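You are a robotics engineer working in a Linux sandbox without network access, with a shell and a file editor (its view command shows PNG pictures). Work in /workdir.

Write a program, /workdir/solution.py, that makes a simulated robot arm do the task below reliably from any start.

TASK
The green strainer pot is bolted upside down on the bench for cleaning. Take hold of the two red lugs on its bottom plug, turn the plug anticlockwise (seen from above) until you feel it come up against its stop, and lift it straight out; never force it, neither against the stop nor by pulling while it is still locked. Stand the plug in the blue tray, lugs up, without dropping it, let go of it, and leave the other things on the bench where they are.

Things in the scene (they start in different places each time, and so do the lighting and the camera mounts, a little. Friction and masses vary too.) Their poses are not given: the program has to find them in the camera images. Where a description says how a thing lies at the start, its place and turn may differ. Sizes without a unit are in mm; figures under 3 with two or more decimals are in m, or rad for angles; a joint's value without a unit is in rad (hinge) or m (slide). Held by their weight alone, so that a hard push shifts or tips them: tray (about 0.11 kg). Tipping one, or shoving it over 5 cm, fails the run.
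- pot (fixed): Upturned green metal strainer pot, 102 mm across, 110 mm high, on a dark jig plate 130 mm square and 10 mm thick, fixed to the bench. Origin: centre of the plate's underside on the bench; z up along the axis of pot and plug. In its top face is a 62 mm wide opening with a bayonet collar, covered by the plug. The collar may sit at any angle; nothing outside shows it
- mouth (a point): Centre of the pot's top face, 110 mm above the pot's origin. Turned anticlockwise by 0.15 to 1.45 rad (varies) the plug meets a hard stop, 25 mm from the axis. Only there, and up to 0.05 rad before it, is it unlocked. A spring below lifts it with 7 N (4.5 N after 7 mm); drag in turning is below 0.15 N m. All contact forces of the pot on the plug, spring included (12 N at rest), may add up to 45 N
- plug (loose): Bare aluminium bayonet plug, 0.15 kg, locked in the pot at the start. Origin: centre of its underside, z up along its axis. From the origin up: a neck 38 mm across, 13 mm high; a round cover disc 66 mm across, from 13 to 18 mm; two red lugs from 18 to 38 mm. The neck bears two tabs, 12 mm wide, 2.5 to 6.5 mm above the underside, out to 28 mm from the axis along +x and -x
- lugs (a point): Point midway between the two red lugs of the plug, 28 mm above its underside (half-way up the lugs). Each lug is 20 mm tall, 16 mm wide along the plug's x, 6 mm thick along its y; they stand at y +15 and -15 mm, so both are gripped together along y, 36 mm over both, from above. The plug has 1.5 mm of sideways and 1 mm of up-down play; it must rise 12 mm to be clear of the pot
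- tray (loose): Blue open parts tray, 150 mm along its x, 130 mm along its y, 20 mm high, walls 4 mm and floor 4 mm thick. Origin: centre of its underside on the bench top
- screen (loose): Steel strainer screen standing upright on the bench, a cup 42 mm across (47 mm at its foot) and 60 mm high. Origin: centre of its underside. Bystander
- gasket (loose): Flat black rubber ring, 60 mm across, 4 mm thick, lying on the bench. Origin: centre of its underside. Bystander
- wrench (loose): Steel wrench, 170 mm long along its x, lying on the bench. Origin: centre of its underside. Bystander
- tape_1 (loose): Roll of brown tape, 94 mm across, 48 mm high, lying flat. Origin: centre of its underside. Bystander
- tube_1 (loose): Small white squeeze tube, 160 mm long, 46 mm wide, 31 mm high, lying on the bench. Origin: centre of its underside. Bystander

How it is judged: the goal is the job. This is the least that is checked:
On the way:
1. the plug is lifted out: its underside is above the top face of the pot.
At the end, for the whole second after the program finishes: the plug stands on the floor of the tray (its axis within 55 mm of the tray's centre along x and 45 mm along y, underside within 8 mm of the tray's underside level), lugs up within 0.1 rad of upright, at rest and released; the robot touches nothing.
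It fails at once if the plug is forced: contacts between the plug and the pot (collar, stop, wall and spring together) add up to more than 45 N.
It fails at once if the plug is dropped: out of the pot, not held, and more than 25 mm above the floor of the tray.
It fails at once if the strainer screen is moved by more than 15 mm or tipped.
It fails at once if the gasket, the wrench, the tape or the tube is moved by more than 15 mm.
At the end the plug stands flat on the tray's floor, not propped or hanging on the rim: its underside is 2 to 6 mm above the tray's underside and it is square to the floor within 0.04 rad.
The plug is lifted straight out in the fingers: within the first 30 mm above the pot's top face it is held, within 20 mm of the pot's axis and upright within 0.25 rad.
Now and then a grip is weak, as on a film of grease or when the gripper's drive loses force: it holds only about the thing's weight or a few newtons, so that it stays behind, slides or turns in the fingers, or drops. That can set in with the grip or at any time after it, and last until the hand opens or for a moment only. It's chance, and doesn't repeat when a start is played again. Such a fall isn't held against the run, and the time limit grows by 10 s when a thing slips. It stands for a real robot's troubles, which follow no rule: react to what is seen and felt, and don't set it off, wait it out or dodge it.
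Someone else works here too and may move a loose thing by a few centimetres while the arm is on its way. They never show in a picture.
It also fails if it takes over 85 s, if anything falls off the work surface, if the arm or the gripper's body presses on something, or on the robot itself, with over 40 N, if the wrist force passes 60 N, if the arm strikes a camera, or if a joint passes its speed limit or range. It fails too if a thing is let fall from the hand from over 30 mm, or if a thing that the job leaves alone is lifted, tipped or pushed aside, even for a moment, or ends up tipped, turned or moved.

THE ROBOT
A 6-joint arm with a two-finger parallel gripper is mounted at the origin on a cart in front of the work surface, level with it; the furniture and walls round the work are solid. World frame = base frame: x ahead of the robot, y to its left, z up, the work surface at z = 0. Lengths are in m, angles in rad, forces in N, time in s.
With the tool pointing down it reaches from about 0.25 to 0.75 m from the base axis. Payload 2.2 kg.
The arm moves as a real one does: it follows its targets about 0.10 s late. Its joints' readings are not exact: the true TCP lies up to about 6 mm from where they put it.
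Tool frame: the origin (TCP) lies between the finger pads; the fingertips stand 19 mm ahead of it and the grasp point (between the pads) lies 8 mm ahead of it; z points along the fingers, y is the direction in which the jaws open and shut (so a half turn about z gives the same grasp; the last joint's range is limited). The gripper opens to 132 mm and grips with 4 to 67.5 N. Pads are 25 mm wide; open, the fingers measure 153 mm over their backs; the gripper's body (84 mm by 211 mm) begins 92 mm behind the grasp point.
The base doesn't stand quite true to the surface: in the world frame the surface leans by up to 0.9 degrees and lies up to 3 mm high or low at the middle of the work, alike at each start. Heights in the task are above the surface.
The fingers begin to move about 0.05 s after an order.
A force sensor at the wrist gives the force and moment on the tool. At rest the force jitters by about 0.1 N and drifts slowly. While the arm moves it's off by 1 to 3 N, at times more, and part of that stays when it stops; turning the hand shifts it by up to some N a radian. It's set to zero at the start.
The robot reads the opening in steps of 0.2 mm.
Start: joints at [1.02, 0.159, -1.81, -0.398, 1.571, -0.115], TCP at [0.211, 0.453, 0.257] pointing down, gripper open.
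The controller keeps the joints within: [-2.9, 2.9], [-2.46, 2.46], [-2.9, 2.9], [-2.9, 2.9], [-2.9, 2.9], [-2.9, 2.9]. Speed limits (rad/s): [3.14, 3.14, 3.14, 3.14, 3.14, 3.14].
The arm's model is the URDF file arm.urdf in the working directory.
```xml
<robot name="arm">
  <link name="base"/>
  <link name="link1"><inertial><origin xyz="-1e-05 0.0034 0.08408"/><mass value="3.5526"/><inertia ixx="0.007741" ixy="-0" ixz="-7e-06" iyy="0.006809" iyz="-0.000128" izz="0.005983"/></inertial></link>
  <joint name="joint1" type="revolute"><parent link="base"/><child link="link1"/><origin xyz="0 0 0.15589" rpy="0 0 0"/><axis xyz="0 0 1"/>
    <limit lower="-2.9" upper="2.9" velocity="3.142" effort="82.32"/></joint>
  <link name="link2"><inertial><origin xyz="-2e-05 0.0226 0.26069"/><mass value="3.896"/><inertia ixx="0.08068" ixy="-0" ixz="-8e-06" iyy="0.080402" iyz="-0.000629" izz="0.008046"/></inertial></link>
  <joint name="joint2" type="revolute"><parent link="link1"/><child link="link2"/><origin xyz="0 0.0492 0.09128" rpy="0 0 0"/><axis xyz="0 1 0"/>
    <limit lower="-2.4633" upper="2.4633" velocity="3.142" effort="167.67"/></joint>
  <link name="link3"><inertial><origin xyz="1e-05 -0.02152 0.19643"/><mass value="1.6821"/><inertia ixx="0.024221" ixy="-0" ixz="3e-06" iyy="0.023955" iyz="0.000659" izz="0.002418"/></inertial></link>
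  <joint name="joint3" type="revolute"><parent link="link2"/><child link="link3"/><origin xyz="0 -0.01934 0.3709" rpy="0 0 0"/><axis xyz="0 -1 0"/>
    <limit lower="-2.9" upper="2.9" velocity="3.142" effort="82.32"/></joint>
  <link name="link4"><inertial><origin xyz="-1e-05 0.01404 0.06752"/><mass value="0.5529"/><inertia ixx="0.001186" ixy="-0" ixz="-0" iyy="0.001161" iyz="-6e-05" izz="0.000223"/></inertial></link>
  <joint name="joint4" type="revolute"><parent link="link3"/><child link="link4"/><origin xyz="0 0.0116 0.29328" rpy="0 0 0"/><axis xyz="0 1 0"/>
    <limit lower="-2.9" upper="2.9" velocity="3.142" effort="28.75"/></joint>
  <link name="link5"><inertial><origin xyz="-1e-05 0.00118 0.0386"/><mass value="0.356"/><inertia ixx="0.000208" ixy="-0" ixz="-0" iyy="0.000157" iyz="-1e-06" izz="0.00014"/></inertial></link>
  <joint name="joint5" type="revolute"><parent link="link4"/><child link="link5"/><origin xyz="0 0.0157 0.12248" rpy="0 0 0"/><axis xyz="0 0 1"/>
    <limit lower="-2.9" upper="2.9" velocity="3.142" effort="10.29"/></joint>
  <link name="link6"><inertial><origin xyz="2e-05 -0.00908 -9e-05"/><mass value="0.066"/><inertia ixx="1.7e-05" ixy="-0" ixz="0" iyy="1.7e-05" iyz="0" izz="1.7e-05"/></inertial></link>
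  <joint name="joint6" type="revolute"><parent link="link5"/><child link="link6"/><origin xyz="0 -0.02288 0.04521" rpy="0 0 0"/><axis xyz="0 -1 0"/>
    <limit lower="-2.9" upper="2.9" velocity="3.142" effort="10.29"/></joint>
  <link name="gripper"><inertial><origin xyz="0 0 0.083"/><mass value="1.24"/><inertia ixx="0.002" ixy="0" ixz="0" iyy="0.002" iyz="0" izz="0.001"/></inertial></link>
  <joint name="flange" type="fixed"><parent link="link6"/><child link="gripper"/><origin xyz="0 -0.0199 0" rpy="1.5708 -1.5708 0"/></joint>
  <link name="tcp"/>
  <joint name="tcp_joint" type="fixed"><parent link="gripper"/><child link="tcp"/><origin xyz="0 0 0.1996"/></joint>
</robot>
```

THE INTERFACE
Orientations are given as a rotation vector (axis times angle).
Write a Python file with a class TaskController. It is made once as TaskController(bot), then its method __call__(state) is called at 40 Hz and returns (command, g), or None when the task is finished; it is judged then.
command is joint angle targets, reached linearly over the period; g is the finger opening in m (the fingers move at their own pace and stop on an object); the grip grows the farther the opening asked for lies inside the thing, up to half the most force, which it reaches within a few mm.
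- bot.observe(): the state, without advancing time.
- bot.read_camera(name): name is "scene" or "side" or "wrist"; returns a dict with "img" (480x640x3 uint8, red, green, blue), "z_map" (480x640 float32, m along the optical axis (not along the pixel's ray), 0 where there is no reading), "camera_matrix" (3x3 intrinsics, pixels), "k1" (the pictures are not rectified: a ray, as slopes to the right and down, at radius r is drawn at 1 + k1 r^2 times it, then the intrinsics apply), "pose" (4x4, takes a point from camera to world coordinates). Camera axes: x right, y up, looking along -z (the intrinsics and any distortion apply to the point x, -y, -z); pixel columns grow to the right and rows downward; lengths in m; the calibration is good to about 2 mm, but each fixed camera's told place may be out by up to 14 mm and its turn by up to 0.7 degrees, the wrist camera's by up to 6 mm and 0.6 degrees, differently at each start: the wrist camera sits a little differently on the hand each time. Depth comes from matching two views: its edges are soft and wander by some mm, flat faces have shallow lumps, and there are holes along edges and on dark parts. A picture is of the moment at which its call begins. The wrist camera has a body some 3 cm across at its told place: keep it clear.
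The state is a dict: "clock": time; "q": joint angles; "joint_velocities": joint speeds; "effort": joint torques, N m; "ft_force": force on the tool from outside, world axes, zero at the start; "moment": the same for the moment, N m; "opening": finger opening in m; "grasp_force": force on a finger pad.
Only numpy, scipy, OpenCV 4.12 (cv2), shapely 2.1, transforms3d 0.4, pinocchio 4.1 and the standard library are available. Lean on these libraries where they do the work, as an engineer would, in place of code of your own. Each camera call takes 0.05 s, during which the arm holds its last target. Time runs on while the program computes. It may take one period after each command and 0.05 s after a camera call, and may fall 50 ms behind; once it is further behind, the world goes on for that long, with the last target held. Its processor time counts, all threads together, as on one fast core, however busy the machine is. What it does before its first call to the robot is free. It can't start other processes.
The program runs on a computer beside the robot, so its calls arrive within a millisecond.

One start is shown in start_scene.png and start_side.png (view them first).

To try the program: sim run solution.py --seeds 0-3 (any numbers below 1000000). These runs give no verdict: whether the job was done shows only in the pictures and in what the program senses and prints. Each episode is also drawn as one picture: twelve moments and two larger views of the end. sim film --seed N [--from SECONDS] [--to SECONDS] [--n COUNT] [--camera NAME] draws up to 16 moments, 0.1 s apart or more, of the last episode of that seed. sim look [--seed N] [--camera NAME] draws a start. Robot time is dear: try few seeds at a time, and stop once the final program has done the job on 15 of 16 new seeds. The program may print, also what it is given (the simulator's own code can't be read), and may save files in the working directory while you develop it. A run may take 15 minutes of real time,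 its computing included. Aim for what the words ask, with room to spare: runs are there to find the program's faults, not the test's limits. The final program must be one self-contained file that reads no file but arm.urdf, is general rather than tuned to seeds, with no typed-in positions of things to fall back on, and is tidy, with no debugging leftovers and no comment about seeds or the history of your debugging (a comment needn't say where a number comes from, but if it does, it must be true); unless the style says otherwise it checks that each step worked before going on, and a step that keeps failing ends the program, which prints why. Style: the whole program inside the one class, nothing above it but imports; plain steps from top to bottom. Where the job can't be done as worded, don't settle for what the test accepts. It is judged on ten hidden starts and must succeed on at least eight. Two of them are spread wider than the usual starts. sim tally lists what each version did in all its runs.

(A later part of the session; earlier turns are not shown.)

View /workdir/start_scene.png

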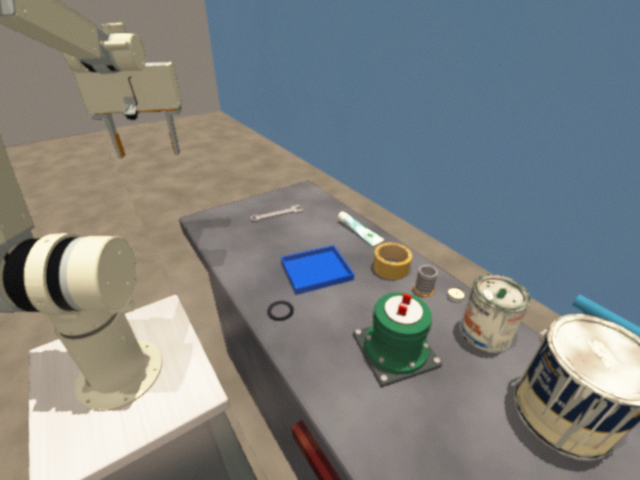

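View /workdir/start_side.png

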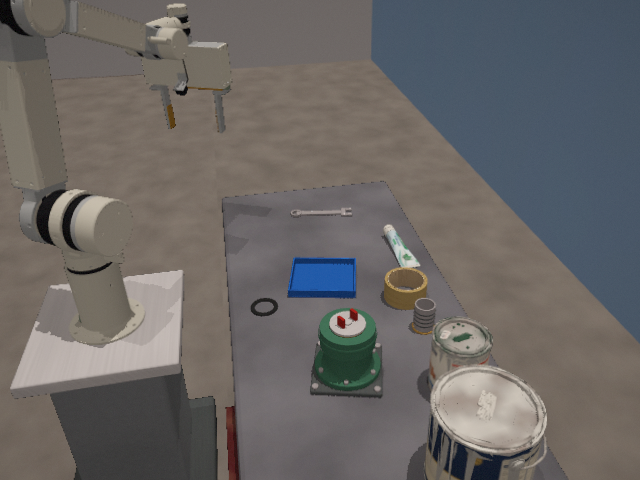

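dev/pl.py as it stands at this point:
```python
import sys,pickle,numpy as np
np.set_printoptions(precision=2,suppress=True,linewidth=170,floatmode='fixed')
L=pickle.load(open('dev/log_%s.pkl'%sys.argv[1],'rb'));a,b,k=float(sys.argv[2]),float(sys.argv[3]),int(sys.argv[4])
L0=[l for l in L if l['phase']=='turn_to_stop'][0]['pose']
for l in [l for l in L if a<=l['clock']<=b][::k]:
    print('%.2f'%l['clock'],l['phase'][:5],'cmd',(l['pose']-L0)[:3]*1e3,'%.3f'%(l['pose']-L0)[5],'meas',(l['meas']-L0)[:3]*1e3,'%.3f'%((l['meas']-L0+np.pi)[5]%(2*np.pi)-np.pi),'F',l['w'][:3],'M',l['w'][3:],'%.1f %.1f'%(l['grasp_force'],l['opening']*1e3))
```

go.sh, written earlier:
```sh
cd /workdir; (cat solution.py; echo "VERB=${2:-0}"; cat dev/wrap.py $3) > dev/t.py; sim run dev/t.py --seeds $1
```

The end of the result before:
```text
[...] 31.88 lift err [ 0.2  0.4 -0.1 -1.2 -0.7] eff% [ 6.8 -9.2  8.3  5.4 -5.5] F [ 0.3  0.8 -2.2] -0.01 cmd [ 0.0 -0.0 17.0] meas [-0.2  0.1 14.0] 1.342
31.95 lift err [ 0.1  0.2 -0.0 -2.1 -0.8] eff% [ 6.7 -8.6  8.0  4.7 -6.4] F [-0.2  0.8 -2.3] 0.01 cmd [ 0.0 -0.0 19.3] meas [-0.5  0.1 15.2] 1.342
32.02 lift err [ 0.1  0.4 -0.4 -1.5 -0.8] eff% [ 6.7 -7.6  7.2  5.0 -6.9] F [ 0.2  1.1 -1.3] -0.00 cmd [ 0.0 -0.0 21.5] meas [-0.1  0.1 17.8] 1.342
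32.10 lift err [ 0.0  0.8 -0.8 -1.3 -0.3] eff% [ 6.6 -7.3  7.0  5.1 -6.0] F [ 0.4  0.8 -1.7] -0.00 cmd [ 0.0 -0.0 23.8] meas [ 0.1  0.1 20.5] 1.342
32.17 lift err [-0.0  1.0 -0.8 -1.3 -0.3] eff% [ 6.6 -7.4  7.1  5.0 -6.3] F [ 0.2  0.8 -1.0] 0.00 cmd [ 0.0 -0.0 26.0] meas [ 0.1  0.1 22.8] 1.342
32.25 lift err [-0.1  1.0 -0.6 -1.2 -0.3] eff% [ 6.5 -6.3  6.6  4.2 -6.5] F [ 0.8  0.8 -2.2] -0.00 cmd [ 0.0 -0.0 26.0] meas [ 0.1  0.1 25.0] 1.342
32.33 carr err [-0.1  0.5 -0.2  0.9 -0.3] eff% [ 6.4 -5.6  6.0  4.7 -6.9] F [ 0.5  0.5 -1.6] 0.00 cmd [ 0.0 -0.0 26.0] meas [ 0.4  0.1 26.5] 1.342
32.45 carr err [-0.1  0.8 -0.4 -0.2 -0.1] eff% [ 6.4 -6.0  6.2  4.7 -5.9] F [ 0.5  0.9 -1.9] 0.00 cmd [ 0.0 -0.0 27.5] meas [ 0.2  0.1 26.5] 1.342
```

```bash
cd /workdir; bash dev/go.sh 1-8
```

```text
seed 1: ran (38.6 s)
  peaks (forces smoothed over 0.04 s; joint_speed as a share of its limit): {'wrist_N': 6.29, 'joint_speed': 0.67}
  printed:
    19.9 s: felt the stop after 0.35 rad
    20.2 s: trying again: the spring pushes the plug through the grip
        final off [-0.7072  0.5509 22.2476] tilt [-0.0037  0.0034] seat [ 0.4845 -0.1229  0.1117] tray [0.4125 0.2213]
    37.2 s: the plug stands in the tray
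    log 48453 | touch xy 3.0 z -2.7..4.1 Mz 0.04 | take_ xy 2.6 z -1.0..2.1 Mz 0.03 | turn_ xy 5.7 z 0.1..8.6 Mz 0.21 | lift xy 3.9 z -3.0..1.6 Mz 0.03 | set_d xy 1.3 z -2.2..3.5 Mz 0.02
seed 2: ran (42.78 s)
  peaks (forces smoothed over 0.04 s; joint_speed as a share of its limit): {'wrist_N': 6.98, 'joint_speed': 0.67}; upsets: ['tray was moved 19 mm at 34.7 s']
  printed:
    24.1 s: felt the stop after 1.01 rad
    24.5 s: trying again: the spring pushes the plug through the grip
        final off [-0.5476  1.1509 22.1359] tilt [ 0.0019 -0.0044] seat [0.3999 0.2325 0.1115] tray [ 0.5957 -0.1061]
    41.4 s: the plug stands in the tray
    log 39994 | touch xy 3.5 z -2.3..5.0 Mz 0.02 | take_ xy 3.3 z -1.8..1.5 Mz 0.02 | turn_ xy 5.1 z -0.3..8.1 Mz 0.22 | lift xy 5.5 z -2.7..1.0 Mz 0.02 | set_d xy 1.4 z -1.7..2.7 Mz 0.02
seed 3: ran (35.3 s)
  peaks (forces smoothed over 0.04 s; joint_speed as a share of its limit): {'wrist_N': 7.08, 'joint_speed': 0.67}; upsets: ['tray was moved 25 mm at 1.3 s']
  printed:
    21.4 s: felt the stop after 0.46 rad
        final off [-0.8805  0.3581 22.2369] tilt [-0.0037  0.0044] seat [ 0.5147 -0.1792  0.1118] tray [0.4876 0.2619]
    33.9 s: the plug stands in the tray
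    log 51466 | touch xy 2.5 z -2.5..4.5 Mz 0.03 | take_ xy 2.1 z -1.4..0.9 Mz 0.03 | turn_ xy 5.5 z -0.2..5.3 Mz 0.26 | lift xy 5.6 z -2.7..4.9 Mz 0.12 | set_d xy 1.4 z -2.1..4.6 Mz 0.02
seed 4: ran (35.53 s, 0.05 s of it while the program computed)
  peaks (forces smoothed over 0.04 s; joint_speed as a share of its limit): {'wrist_N': 7.5, 'joint_speed': 0.67}
  printed:
    22.1 s: felt the stop after 0.85 rad
        final off [ 0.309   0.4654 22.2463] tilt [ 0.0028 -0.0002] seat [0.4774 0.0879 0.1117] tray [ 0.5385 -0.1588]
    34.1 s: the plug stands in the tray
    log 47742 | touch xy 3.1 z -1.5..5.0 Mz 0.03 | take_ xy 1.5 z -0.8..1.0 Mz 0.04 | turn_ xy 4.9 z -0.5..6.5 Mz 0.27 | lift xy 5.4 z -2.6..5.5 Mz 0.12 | set_d xy 1.0 z -1.7..3.5 Mz 0.02
seed 5: ran (41.5 s)
  peaks (forces smoothed over 0.04 s; joint_speed as a share of its limit): {'wrist_N': 7.12, 'joint_speed': 0.67}
  printed:
    27.8 s: felt the stop after 1.21 rad
        final off [ 0.3821  0.2026 22.3139] tilt [-0.0021  0.0046] seat [ 0.4479 -0.2234  0.1117] tray [0.442  0.1287]
    40.1 s: the plug stands in the tray
    log 44789 | touch xy 3.3 z -1.4..4.2 Mz 0.05 | take_ xy 1.4 z -1.1..1.2 Mz 0.02 | turn_ xy 6.3 z -0.6..5.4 Mz 0.20 | lift xy 5.2 z -3.2..5.1 Mz 0.09 | set_d xy 1.3 z -1.8..4.5 Mz 0.03
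seed 6: ran (32.5 s)
  peaks (forces smoothed over 0.04 s; joint_speed as a share of its limit): {'wrist_N': 7.05, 'joint_speed': 0.67}
  printed:
    19.1 s: felt the stop after 0.38 rad
        final off [ 0.6092  0.7497 22.2616] tilt [ 0.0034 -0.0006] seat [0.4454 0.1243 0.1115] tray [ 0.5078 -0.1283]
    31.1 s: the plug stands in the tray
    log 44542 | touch xy 2.9 z -2.2..5.7 Mz 0.04 | take_ xy 3.0 z -0.8..1.1 Mz 0.04 | turn_ xy 4.0 z -0.1..6.3 Mz 0.26 | lift xy 3.5 z -2.9..5.2 Mz 0.02 | set_d xy 1.2 z -2.1..4.0 Mz 0.02
seed 7: ran (37.53 s)
  peaks (forces smoothed over 0.04 s; joint_speed as a share of its limit): {'wrist_N': 6.79, 'joint_speed': 0.67}
  printed:
    24.1 s: felt the stop after 0.83 rad
        final off [ 0.2052  0.6046 22.2454] tilt [-0.0026  0.003 ] seat [ 0.4801 -0.1235  0.1118] tray [0.4228 0.1453]
    36.1 s: the plug stands in the tray
    log 48009 | touch xy 3.2 z -2.0..5.2 Mz 0.03 | take_ xy 3.5 z -1.2..1.4 Mz 0.03 | turn_ xy 5.2 z -0.0..6.0 Mz 0.26 | lift xy 3.2 z -2.4..5.6 Mz 0.06 | set_d xy 1.0 z -1.4..3.8 Mz 0.02
seed 8: ran (37.86 s, 0.06 s of it while the program computed)
  peaks (forces smoothed over 0.04 s; joint_speed as a share of its limit): {'wrist_N': 6.6, 'joint_speed': 0.67}; upsets: ['tray was moved 16 mm at 29.6 s']
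  printed:
    24.0 s: felt the stop after 0.90 rad
        final off [ 0.7054 -0.2384 22.0834] tilt [ 0.0026 -0.0044] seat [0.4642 0.208  0.1117] tray [ 0.4331 -0.1802]
    36.5 s: the plug stands in the tray
    log 46424 | touch xy 2.4 z -2.6..4.9 Mz 0.03 | take_ xy 2.1 z -0.7..1.3 Mz 0.02 | turn_ xy 4.5 z -0.2..5.8 Mz 0.28 | lift xy 4.6 z -2.2..5.6 Mz 0.11 | set_d xy 1.4 z -1.5..4.6 Mz 0.02
seed 1 drawn, picture: /workdir/pics/film_13_1.png
seed 2 drawn, picture: /workdir/pics/film_13_2.png
seed 3 drawn, picture: /workdir/pics/film_13_3.png
seed 4 drawn, picture: /workdir/pics/film_13_4.png
seed 5 drawn, picture: /workdir/pics/film_13_5.png
seed 6 drawn, picture: /workdir/pics/film_13_6.png
seed 7 drawn, picture: /workdir/pics/film_13_7.png
seed 8 drawn, picture: /workdir/pics/film_13_8.png
8 run
```

```bash
cd /workdir; python3 dev/pl.py 48453 15 21.5 5; python3 dev/pl.py 39994 22.5 25 4; python3 dev/pl.py 46424 23.3 26.5 3;  sim film --seed 1 --from 16 --to 28 --n 12 --camera wrist
```

```text
15.00 take_ cmd [0.00 0.00 0.00] -0.003 meas [-0.27 -0.21 -0.32] -0.002 F [-0.16  0.03 -0.19] M [-0.01  0.01 -0.01] 0.0 48.0
15.12 take_ cmd [0.00 0.00 0.00] -0.003 meas [-0.26 -0.21 -0.32] -0.002 F [-0.09 -0.02  0.11] M [0.01 0.00 0.00] 0.0 48.0
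15.25 take_ cmd [0.00 0.00 0.00] -0.003 meas [-0.25 -0.22 -0.31] -0.002 F [-0.01  0.14 -0.17] M [ 0.01 -0.00 -0.00] 0.0 46.2
15.38 take_ cmd [0.00 0.00 0.00] -0.003 meas [-0.26 -0.22 -0.31] -0.002 F [-0.02 -0.13 -0.04] M [ 0.01  0.01 -0.00] 0.0 41.8
15.50 take_ cmd [0.00 0.00 0.00] -0.003 meas [-0.25 -0.20 -0.31] -0.002 F [ 0.03 -0.10 -0.14] M [-0.00  0.00 -0.01] 0.0 37.0
15.62 take_ cmd [0.00 0.00 0.00] -0.003 meas [-0.22 -0.13 -0.30] -0.003 F [0.77 1.61 0.20] M [ 0.40 -0.16  0.01] 33.8 35.9
15.75 take_ cmd [0.00 0.00 0.00] -0.003 meas [-0.23 -0.14 -0.30] -0.003 F [0.42 1.60 0.15] M [ 0.35 -0.15 -0.03] 26.4 35.9
15.88 take_ cmd [0.00 0.00 0.00] -0.003 meas [-0.22 -0.13 -0.30] -0.003 F [0.70 1.51 0.23] M [ 0.34 -0.15 -0.03] 25.1 35.9
16.00 turn_ cmd [0.00 0.00 0.00] 0.000 meas [-0.22 -0.13 -0.31] -0.003 F [0.55 1.45 0.17] M [ 0.36 -0.14 -0.03] 25.1 35.9
16.18 turn_ cmd [0.00 0.00 0.00] 0.013 meas [-0.23 -0.14 -0.30] -0.002 F [0.15 1.58 0.45] M [ 0.32 -0.12 -0.03] 25.1 35.9
16.30 turn_ cmd [0.00 0.00 0.00] 0.025 meas [-0.25 -0.21 -0.31] 0.011 F [0.06 0.76 0.39] M [ 0.06 -0.00 -0.03] 25.1 35.9
16.43 turn_ cmd [0.00 0.00 0.00] 0.038 meas [-0.25 -0.23 -0.30] 0.024 F [ 0.22 -0.30  0.42] M [-0.01  0.01 -0.04] 25.1 35.9
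16.55 turn_ cmd [0.00 0.00 0.00] 0.050 meas [-0.24 -0.22 -0.30] 0.037 F [-0.33  0.02  0.33] M [-0.05  0.02 -0.03] 25.1 35.9
16.68 turn_ cmd [0.00 0.00 0.00] 0.063 meas [-0.25 -0.24 -0.30] 0.050 F [-0.22 -0.22  0.66] M [-0.05  0.04 -0.03] 25.1 35.9
16.80 turn_ cmd [0.00 0.00 0.00] 0.075 meas [-0.24 -0.23 -0.28] 0.063 F [-0.10 -0.26  0.73] M [-0.04  0.04 -0.02] 25.1 35.9
16.93 turn_ cmd [0.00 0.00 0.00] 0.088 meas [-0.24 -0.23 -0.29] 0.076 F [ 0.11 -0.21  1.07] M [-0.05  0.04 -0.02] 25.1 35.9
17.05 turn_ cmd [0.00 0.00 0.00] 0.100 meas [-0.24 -0.23 -0.29] 0.088 F [-0.06 -0.27  1.36] M [-0.04  0.04 -0.03] 25.1 35.9
17.18 turn_ cmd [0.00 0.00 0.00] 0.113 meas [-0.23 -0.23 -0.28] 0.101 F [0.10 0.13 1.38] M [-0.04  0.04 -0.03] 25.1 35.9
17.30 turn_ cmd [0.00 0.00 0.00] 0.125 meas [-0.22 -0.23 -0.26] 0.113 F [-0.22 -0.19  1.79] M [-0.04  0.05 -0.02] 25.1 35.9
17.43 turn_ cmd [0.00 0.00 0.00] 0.138 meas [-0.20 -0.24 -0.25] 0.126 F [-0.14 -0.45  1.67] M [-0.04  0.02 -0.02] 25.1 35.9
17.55 turn_ cmd [0.00 0.00 0.00] 0.150 meas [-0.20 -0.24 -0.24] 0.138 F [ 0.17 -0.13  1.71] M [-0.05  0.01 -0.03] 25.1 35.9
17.68 turn_ cmd [0.00 0.00 0.00] 0.163 meas [-0.21 -0.25 -0.25] 0.151 F [-0.26 -0.40  2.02] M [-0.05  0.01 -0.03] 25.1 35.9
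17.80 turn_ cmd [0.00 0.00 0.00] 0.175 meas [-0.21 -0.24 -0.25] 0.163 F [-0.16 -0.12  2.01] M [-0.07  0.01 -0.03] 25.1 35.9
17.93 turn_ cmd [0.00 0.00 0.00] 0.188 meas [-0.13 -0.25 -0.16] 0.176 F [0.29 0.05 4.75] M [-0.04 -0.05  0.06] 25.6 35.9
18.05 turn_ cmd [0.00 0.00 0.00] 0.200 meas [-0.17 -0.24 -0.20] 0.188 F [0.27 0.31 3.69] M [ 0.03 -0.02  0.00] 25.0 35.9
18.18 turn_ cmd [0.00 0.00 0.00] 0.213 meas [-0.17 -0.25 -0.21] 0.201 F [ 0.20 -0.28  3.78] M [-0.01 -0.01 -0.01] 25.1 35.9
18.30 turn_ cmd [0.00 0.00 0.00] 0.225 meas [-0.17 -0.25 -0.21] 0.213 F [ 0.33 -0.04  3.58] M [-0.04 -0.00 -0.02] 25.1 35.9
18.43 turn_ cmd [0.00 0.00 0.00] 0.238 meas [-0.16 -0.24 -0.19] 0.226 F [-0.06 -0.15  3.86] M [-0.03  0.00 -0.02] 25.1 35.9
18.55 turn_ cmd [0.00 0.00 0.00] 0.250 meas [-0.17 -0.25 -0.20] 0.238 F [-0.14 -0.13  3.88] M [-0.03 -0.00 -0.01] 25.1 35.9
18.68 turn_ cmd [0.00 0.00 0.00] 0.263 meas [-0.16 -0.25 -0.19] 0.251 F [ 0.28 -0.59  3.47] M [-0.04 -0.00 -0.01] 25.1 35.9
18.80 turn_ cmd [0.00 0.00 0.00] 0.275 meas [-0.16 -0.25 -0.20] 0.263 F [ 0.22 -0.31  3.55] M [-0.04  0.00 -0.01] 25.1 35.9
18.93 turn_ cmd [0.00 0.00 0.00] 0.288 meas [-0.19 -0.29 -0.21] 0.276 F [ 0.08 -1.15  3.73] M [-0.26  0.03 -0.06] 25.0 35.9
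19.05 turn_ cmd [0.00 0.00 0.00] 0.300 meas [-0.20 -0.40 -0.19] 0.288 F [-0.31 -2.79  3.27] M [-0.72  0.11 -0.10] 25.0 35.9
19.18 turn_ cmd [0.00 0.00 0.00] 0.313 meas [-0.24 -0.57 -0.16] 0.300 F [-0.16 -4.16  3.38] M [-0.90 -0.03 -0.13] 25.1 35.9
19.30 turn_ cmd [0.00 0.00 0.00] 0.325 meas [-0.29 -0.75 -0.14] 0.313 F [ 0.81 -4.51  2.84] M [-1.01 -0.15 -0.15] 25.1 35.9
19.43 turn_ cmd [0.00 0.00 0.00] 0.338 meas [-0.36 -0.96 -0.14] 0.325 F [ 1.27 -4.88  3.36] M [-1.11 -0.18 -0.17] 25.1 35.9
19.55 turn_ cmd [0.00 0.00 0.00] 0.350 meas [-0.43 -1.18 -0.13] 0.338 F [ 0.96 -5.22  3.11] M [-1.22 -0.20 -0.19] 25.1 35.9
19.68 turn_ cmd [0.00 0.00 0.00] 0.348 meas [-0.51 -1.36 -0.13] 0.350 F [ 0.30 -5.36  3.74] M [-1.22 -0.20 -0.20] 25.1 35.9
19.80 turn_ cmd [0.00 0.00 0.00] 0.348 meas [-0.52 -1.39 -0.13] 0.352 F [ 0.88 -5.22  3.83] M [-1.12 -0.13 -0.17] 25.1 35.9
19.93 turn_ cmd [0.00 0.00 0.00] 0.345 meas [-0.54 -1.38 -0.15] 0.349 F [ 0.06 -4.87  3.33] M [-1.11 -0.02 -0.14] 25.1 35.9
20.05 turn_ cmd [0.00 0.00 0.00] 0.333 meas [-0.54 -1.38 -0.15] 0.343 F [-0.58 -4.62  3.85] M [-1.08  0.07 -0.12] 25.1 35.9
20.18 turn_ cmd [0.00 0.00 0.00] 0.328 meas [-0.54 -1.33 -0.16] 0.332 F [-0.51 -3.34  4.30] M [-0.82  0.06 -0.09] 25.1 35.9
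20.35 let_g cmd [0.00 0.00 0.00] 0.328 meas [-0.54 -1.30 -0.16] 0.327 F [-0.17 -3.23  3.88] M [-0.69  0.07 -0.05] 25.0 35.9
20.48 let_g cmd [0.00 0.00 0.00] 0.328 meas [-0.45 -0.96 -0.20] 0.327 F [-0.10 -1.07  3.31] M [-0.21  0.06 -0.00] 1.8 46.6
20.60 let_g cmd [0.00 0.00 0.00] 0.328 meas [-0.34 -0.63 -0.22] 0.327 F [-1.09 -1.11  3.56] M [-0.24  0.23  0.01] 1.8 48.0
20.73 let_g cmd [0.00 0.00 1.00] 0.328 meas [-0.30 -0.56 -0.21] 0.327 F [-1.02 -2.17  3.66] M [-0.39  0.25 -0.02] 1.8 48.0
20.85 let_g cmd [0.00 0.00 3.50] 0.328 meas [-0.30 -0.51 -0.04] 0.327 F [-0.22 -2.95  3.13] M [-0.60  0.07 -0.03] 1.7 48.0
20.98 let_g cmd [0.00 0.00 6.00] 0.328 meas [-0.47  0.02  2.25] 0.327 F [ 0.53 -1.13  2.53] M [-0.29 -0.08 -0.01] 1.3 48.0
21.10 let_g cmd [0.00 0.00 8.50] 0.328 meas [-0.97  0.46  4.70] 0.327 F [ 0.15  0.06 -0.31] M [0.03 0.01 0.00] 0.0 48.0
21.23 let_g cmd [ 0.00  0.00 10.00] 0.328 meas [-0.64  0.36  7.72] 0.327 F [-0.24 -0.39 -0.84] M [ 0.00  0.00 -0.01] 0.0 48.0
21.35 let_g cmd [ 0.00  0.00 10.06] 0.328 meas [-0.02  0.15  9.90] 0.327 F [-0.02  0.08  0.15] M [ 0.00 -0.01  0.02] 0.0 48.0
21.48 let_g cmd [ 0.00  0.00 17.35] 0.328 meas [-0.41  0.30  9.93] 0.327 F [ 0.29  0.16 -0.68] M [ 0.01 -0.01  0.01] 0.0 48.0
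22.50 turn_ cmd [0.00 0.00 0.00] 0.887 meas [-0.11 -0.00 -0.21] 0.876 F [-0.12  0.62  4.02] M [ 0.22 -0.04 -0.01] 21.6 35.9
22.60 turn_ cmd [0.00 0.00 0.00] 0.897 meas [-0.09 -0.02 -0.19] 0.886 F [ 0.04 -0.28  4.07] M [ 0.09 -0.02 -0.02] 21.6 35.9
22.70 turn_ cmd [0.00 0.00 0.00] 0.907 meas [-0.09 -0.04 -0.20] 0.896 F [0.03 0.03 4.63] M [ 0.00 -0.02 -0.02] 21.6 35.9
22.80 turn_ cmd [0.00 0.00 0.00] 0.917 meas [-0.10 -0.04 -0.21] 0.906 F [-0.24 -0.33  4.41] M [-0.01 -0.01 -0.01] 21.6 35.9
22.90 turn_ cmd [0.00 0.00 0.00] 0.927 meas [-0.09 -0.04 -0.20] 0.916 F [-0.13 -0.22  4.34] M [-0.01 -0.02 -0.02] 21.6 35.9
23.00 turn_ cmd [0.00 0.00 0.00] 0.937 meas [-0.09 -0.04 -0.20] 0.926 F [-0.41 -0.25  4.52] M [-0.01 -0.03 -0.02] 21.6 35.9
23.10 turn_ cmd [0.00 0.00 0.00] 0.947 meas [-0.09 -0.04 -0.21] 0.936 F [ 0.01 -0.02  4.38] M [-0.02 -0.02 -0.02] 21.6 35.9
23.20 turn_ cmd [0.00 0.00 0.00] 0.957 meas [-0.10 -0.04 -0.21] 0.946 F [0.24 0.12 4.46] M [-0.02 -0.02 -0.02] 21.6 35.9
23.30 turn_ cmd [0.00 0.00 0.00] 0.967 meas [-0.08 -0.06 -0.20] 0.956 F [-0.16 -0.30  4.54] M [-0.10  0.02 -0.04] 21.6 35.9
23.40 turn_ cmd [0.00 0.00 0.00] 0.977 meas [-0.07 -0.14 -0.22] 0.966 F [-0.32 -1.45  4.65] M [-0.49  0.07 -0.09] 21.6 35.9
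23.50 turn_ cmd [0.00 0.00 0.00] 0.987 meas [-0.07 -0.22 -0.25] 0.976 F [-0.95 -3.57  5.34] M [-0.82  0.15 -0.13] 21.6 35.9
23.60 turn_ cmd [0.00 0.00 0.00] 0.997 meas [-0.02 -0.38 -0.26] 0.986 F [-0.81 -4.15  5.24] M [-1.00  0.18 -0.14] 21.6 35.9
23.70 turn_ cmd [0.00 0.00 0.00] 1.007 meas [ 0.04 -0.55 -0.27] 0.996 F [-0.91 -4.51  5.40] M [-1.07  0.24 -0.17] 21.6 35.9
23.80 turn_ cmd [0.00 0.00 0.00] 1.017 meas [ 0.11 -0.72 -0.25] 1.006 F [-1.05 -4.98  5.69] M [-1.15  0.30 -0.17] 21.6 35.9
23.90 turn_ cmd [0.00 0.00 0.00] 1.012 meas [ 0.17 -0.81 -0.25] 1.016 F [-0.87 -4.31  5.24] M [-1.05  0.15 -0.21] 21.6 35.9
24.00 turn_ cmd [0.00 0.00 0.00] 1.012 meas [ 0.19 -0.82 -0.24] 1.019 F [-0.59 -4.05  4.86] M [-0.97  0.13 -0.19] 21.6 35.9
24.10 turn_ cmd [0.00 0.00 0.00] 1.012 meas [ 0.18 -0.83 -0.25] 1.015 F [ 0.03 -4.07  4.65] M [-0.96  0.03 -0.14] 21.6 35.9
24.20 turn_ cmd [0.00 0.00 0.00] 1.005 meas [ 0.19 -0.82 -0.23] 1.014 F [-0.14 -4.11  5.16] M [-0.97  0.03 -0.13] 21.6 35.9
24.30 turn_ cmd [0.00 0.00 0.00] 0.995 meas [ 0.19 -0.82 -0.24] 1.007 F [-0.10 -3.82  4.66] M [-0.92  0.02 -0.11] 21.6 35.9
24.40 turn_ cmd [0.00 0.00 0.00] 0.992 meas [ 0.18 -0.77 -0.22] 0.997 F [-0.27 -3.27  4.57] M [-0.70  0.05 -0.07] 21.6 35.9
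24.55 let_g cmd [0.00 0.00 0.00] 0.992 meas [ 0.17 -0.75 -0.23] 0.993 F [-0.09 -2.50  4.52] M [-0.58  0.07 -0.06] 21.6 35.9
24.65 let_g cmd [0.00 0.00 0.00] 0.992 meas [ 0.16 -0.69 -0.22] 0.993 F [-0.21 -1.37  4.43] M [-0.26  0.05 -0.01] 2.0 44.2
24.75 let_g cmd [0.00 0.00 0.00] 0.992 meas [ 0.13 -0.56 -0.20] 0.993 F [ 0.31 -1.19  4.24] M [-0.25 -0.12 -0.00] 2.0 47.5
24.85 let_g cmd [0.00 0.00 0.00] 0.992 meas [ 0.07 -0.38 -0.19] 0.992 F [ 0.72 -1.35  4.29] M [-0.28 -0.22 -0.01] 2.1 48.0
24.95 let_g cmd [0.00 0.00 1.00] 0.992 meas [ 0.04 -0.33 -0.19] 0.992 F [ 1.12 -1.55  4.56] M [-0.40 -0.22 -0.03] 2.1 48.0
23.31 turn_ cmd [0.00 0.00 0.00] 0.872 meas [ 0.04 -0.26 -0.16] 0.861 F [ 0.61 -2.89  5.13] M [-0.67 -0.21 -0.12] 33.7 35.9
23.38 turn_ cmd [0.00 0.00 0.00] 0.880 meas [ 0.09 -0.41 -0.16] 0.868 F [ 0.77 -3.39  5.19] M [-0.78 -0.27 -0.14] 33.7 35.9
23.46 turn_ cmd [0.00 0.00 0.00] 0.887 meas [ 0.14 -0.56 -0.15] 0.876 F [ 1.02 -3.76  5.42] M [-0.79 -0.28 -0.14] 33.7 35.9
23.53 turn_ cmd [0.00 0.00 0.00] 0.895 meas [ 0.20 -0.73 -0.15] 0.883 F [ 0.76 -3.92  5.02] M [-0.79 -0.31 -0.15] 33.8 35.9
23.61 turn_ cmd [0.00 0.00 0.00] 0.902 meas [ 0.24 -0.88 -0.15] 0.891 F [ 0.89 -3.86  5.24] M [-0.82 -0.33 -0.16] 33.8 35.9
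23.68 turn_ cmd [0.00 0.00 0.00] 0.910 meas [ 0.30 -1.04 -0.14] 0.898 F [ 1.06 -3.99  5.32] M [-0.88 -0.38 -0.16] 33.8 35.9
23.76 turn_ cmd [0.00 0.00 0.00] 0.900 meas [ 0.35 -1.12 -0.12] 0.905 F [ 2.62 -3.54  4.57] M [-0.78 -0.64 -0.27] 33.8 35.9
23.83 turn_ cmd [0.00 0.00 0.00] 0.900 meas [ 0.36 -1.12 -0.12] 0.906 F [ 2.62 -3.61  4.26] M [-0.76 -0.68 -0.25] 33.7 35.9
23.91 turn_ cmd [0.00 0.00 0.00] 0.900 meas [ 0.36 -1.11 -0.12] 0.903 F [ 2.59 -3.60  4.62] M [-0.75 -0.68 -0.14] 33.8 35.9
23.98 turn_ cmd [0.00 0.00 0.00] 0.897 meas [ 0.36 -1.12 -0.11] 0.902 F [ 2.34 -3.55  4.68] M [-0.72 -0.64 -0.12] 33.8 35.9
24.06 turn_ cmd [0.00 0.00 0.00] 0.890 meas [ 0.34 -1.10 -0.14] 0.900 F [ 2.21 -3.44  4.58] M [-0.67 -0.54 -0.11] 33.8 35.9
24.13 turn_ cmd [0.00 0.00 0.00] 0.882 meas [ 0.30 -1.04 -0.14] 0.894 F [ 0.65 -2.80  5.27] M [-0.49 -0.24 -0.04] 33.8 35.9
24.21 turn_ cmd [0.00 0.00 0.00] 0.880 meas [ 0.25 -0.97 -0.15] 0.887 F [-0.50 -1.00  5.27] M [-0.14 -0.03  0.01] 33.8 35.9
24.28 turn_ cmd [0.00 0.00 0.00] 0.880 meas [ 0.25 -0.94 -0.16] 0.883 F [-0.22 -0.56  5.42] M [-0.04  0.01 -0.00] 33.8 35.9
24.41 lift cmd [0.00 0.00 0.15] 0.880 meas [ 0.25 -0.94 -0.15] 0.881 F [-0.52 -0.72  5.31] M [-0.02  0.03  0.01] 33.8 35.9
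24.48 lift cmd [0.00 0.00 0.30] 0.880 meas [ 0.25 -0.92 -0.14] 0.881 F [-0.41 -1.20  5.47] M [-0.15  0.00  0.01] 33.8 35.9
24.56 lift cmd [0.00 0.00 0.45] 0.880 meas [ 0.24 -0.87 -0.15] 0.881 F [-0.26 -1.61  5.18] M [-0.29 -0.06 -0.01] 33.8 35.9
24.63 lift cmd [0.00 0.00 0.60] 0.880 meas [ 0.21 -0.78 -0.15] 0.881 F [ 0.06 -1.91  5.32] M [-0.40 -0.10 -0.01] 33.8 35.9
24.71 lift cmd [ 0.00 -0.00  0.75] 0.880 meas [ 0.20 -0.77 -0.15] 0.881 F [ 0.35 -2.53  5.50] M [-0.49 -0.12 -0.02] 33.8 35.9
24.78 lift cmd [ 0.00 -0.01  0.90] 0.880 meas [ 0.19 -0.77 -0.16] 0.881 F [ 0.24 -2.66  5.28] M [-0.55 -0.13 -0.02] 33.8 35.9
24.86 lift cmd [ 0.00 -0.02  1.05] 0.880 meas [ 0.19 -0.75 -0.15] 0.881 F [ 0.33 -2.95  5.63] M [-0.59 -0.15 -0.03] 33.8 35.9
24.93 lift cmd [ 0.00 -0.03  1.20] 0.880 meas [ 0.19 -0.75 -0.15] 0.881 F [ 0.09 -3.02  5.14] M [-0.61 -0.16 -0.04] 33.8 35.9
25.01 lift cmd [ 0.00 -0.04  1.35] 0.880 meas [ 0.20 -0.76 -0.14] 0.881 F [ 0.03 -3.07  5.51] M [-0.62 -0.16 -0.03] 33.8 35.9
25.08 lift cmd [ 0.00 -0.05  1.50] 0.880 meas [ 0.20 -0.76 -0.15] 0.881 F [ 0.30 -2.91  5.45] M [-0.64 -0.16 -0.03] 33.8 35.9
25.16 lift cmd [ 0.01 -0.06  1.65] 0.880 meas [ 0.20 -0.76 -0.15] 0.881 F [ 0.18 -3.03  5.37] M [-0.65 -0.15 -0.04] 33.8 35.9
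25.23 lift cmd [ 0.01 -0.07  1.80] 0.880 meas [ 0.20 -0.75 -0.14] 0.881 F [ 0.24 -2.98  5.57] M [-0.64 -0.16 -0.05] 33.8 35.9
25.31 lift cmd [ 0.01 -0.08  1.95] 0.880 meas [ 0.19 -0.75 -0.12] 0.881 F [ 0.84 -2.67  4.88] M [-0.62 -0.21 -0.04] 33.8 35.9
25.38 lift cmd [ 0.01 -0.09  2.00] 0.880 meas [ 0.17 -0.75  0.21] 0.881 F [ 1.33 -2.89  5.12] M [-0.58 -0.27 -0.04] 33.8 35.9
25.46 lift cmd [ 0.01 -0.10  2.00] 0.880 meas [ 0.16 -0.74  0.40] 0.881 F [ 0.88 -2.56  4.79] M [-0.57 -0.30 -0.04] 33.8 35.9
25.58 lift cmd [ 0.02 -0.11  2.60] 0.880 meas [ 0.09 -0.75  0.47] 0.881 F [ 1.51 -2.78  4.75] M [-0.60 -0.48 -0.07] 33.8 35.9
25.66 lift cmd [ 0.03 -0.13  3.20] 0.880 meas [ 0.04 -0.72  0.92] 0.881 F [ 1.82 -3.70  4.00] M [-0.78 -0.43 -0.09] 33.7 35.9
25.73 lift cmd [ 0.04 -0.15  3.80] 0.880 meas [-0.02 -0.68  1.77] 0.880 F [ 0.95 -4.13  4.40] M [-0.90 -0.38 -0.10] 33.7 35.9
25.81 lift cmd [ 0.04 -0.18  4.40] 0.880 meas [-0.10 -0.62  2.64] 0.880 F [ 1.12 -4.25  4.20] M [-0.97 -0.37 -0.10] 33.7 35.9
25.88 lift cmd [ 0.05 -0.20  5.00] 0.880 meas [-0.27 -0.32  3.41] 0.880 F [ 0.18 -2.59  3.81] M [-0.38 -0.11 -0.01] 33.8 35.9
25.96 lift cmd [ 0.05 -0.20  5.60] 0.880 meas [-0.42  0.20  4.18] 0.880 F [-0.27 -0.91  3.94] M [-0.24 -0.03 -0.01] 33.7 35.9
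26.03 lift cmd [ 0.05 -0.20  6.20] 0.880 meas [-0.41  0.22  4.88] 0.880 F [ 0.14 -1.16  3.46] M [-0.25 -0.02 -0.00] 33.7 35.9
26.11 lift cmd [ 0.05 -0.20  6.80] 0.880 meas [-0.42  0.21  5.52] 0.880 F [-0.48 -1.02  2.91] M [-0.27 -0.02  0.00] 33.7 35.9
26.18 lift cmd [ 0.05 -0.20  7.40] 0.880 meas [-0.42  0.22  6.14] 0.880 F [-0.43 -1.30  2.82] M [-0.26 -0.00 -0.01] 33.7 35.9
26.26 lift cmd [ 0.05 -0.20  8.00] 0.880 meas [-0.82  0.07  6.25] 0.880 F [ 1.23 -1.19 -2.15] M [-0.15 -0.48 -0.01] 33.7 35.9
26.33 lift cmd [ 0.05 -0.20  8.60] 0.880 meas [-0.81  0.09  6.73] 0.880 F [ 1.27 -0.85 -1.78] M [-0.18 -0.39 -0.01] 33.7 35.9
26.41 lift cmd [ 0.05 -0.20  9.20] 0.880 meas [-0.75  0.14  7.45] 0.880 F [ 0.89 -0.50 -1.47] M [-0.09 -0.21 -0.02] 33.7 35.9
26.48 lift cmd [ 0.05 -0.20  9.80] 0.880 meas [-0.69  0.19  8.21] 0.880 F [ 0.26 -0.26 -1.39] M [-0.04 -0.10 -0.01] 33.7 35.9
picture: /workdir/pics/part_0_1.png
```

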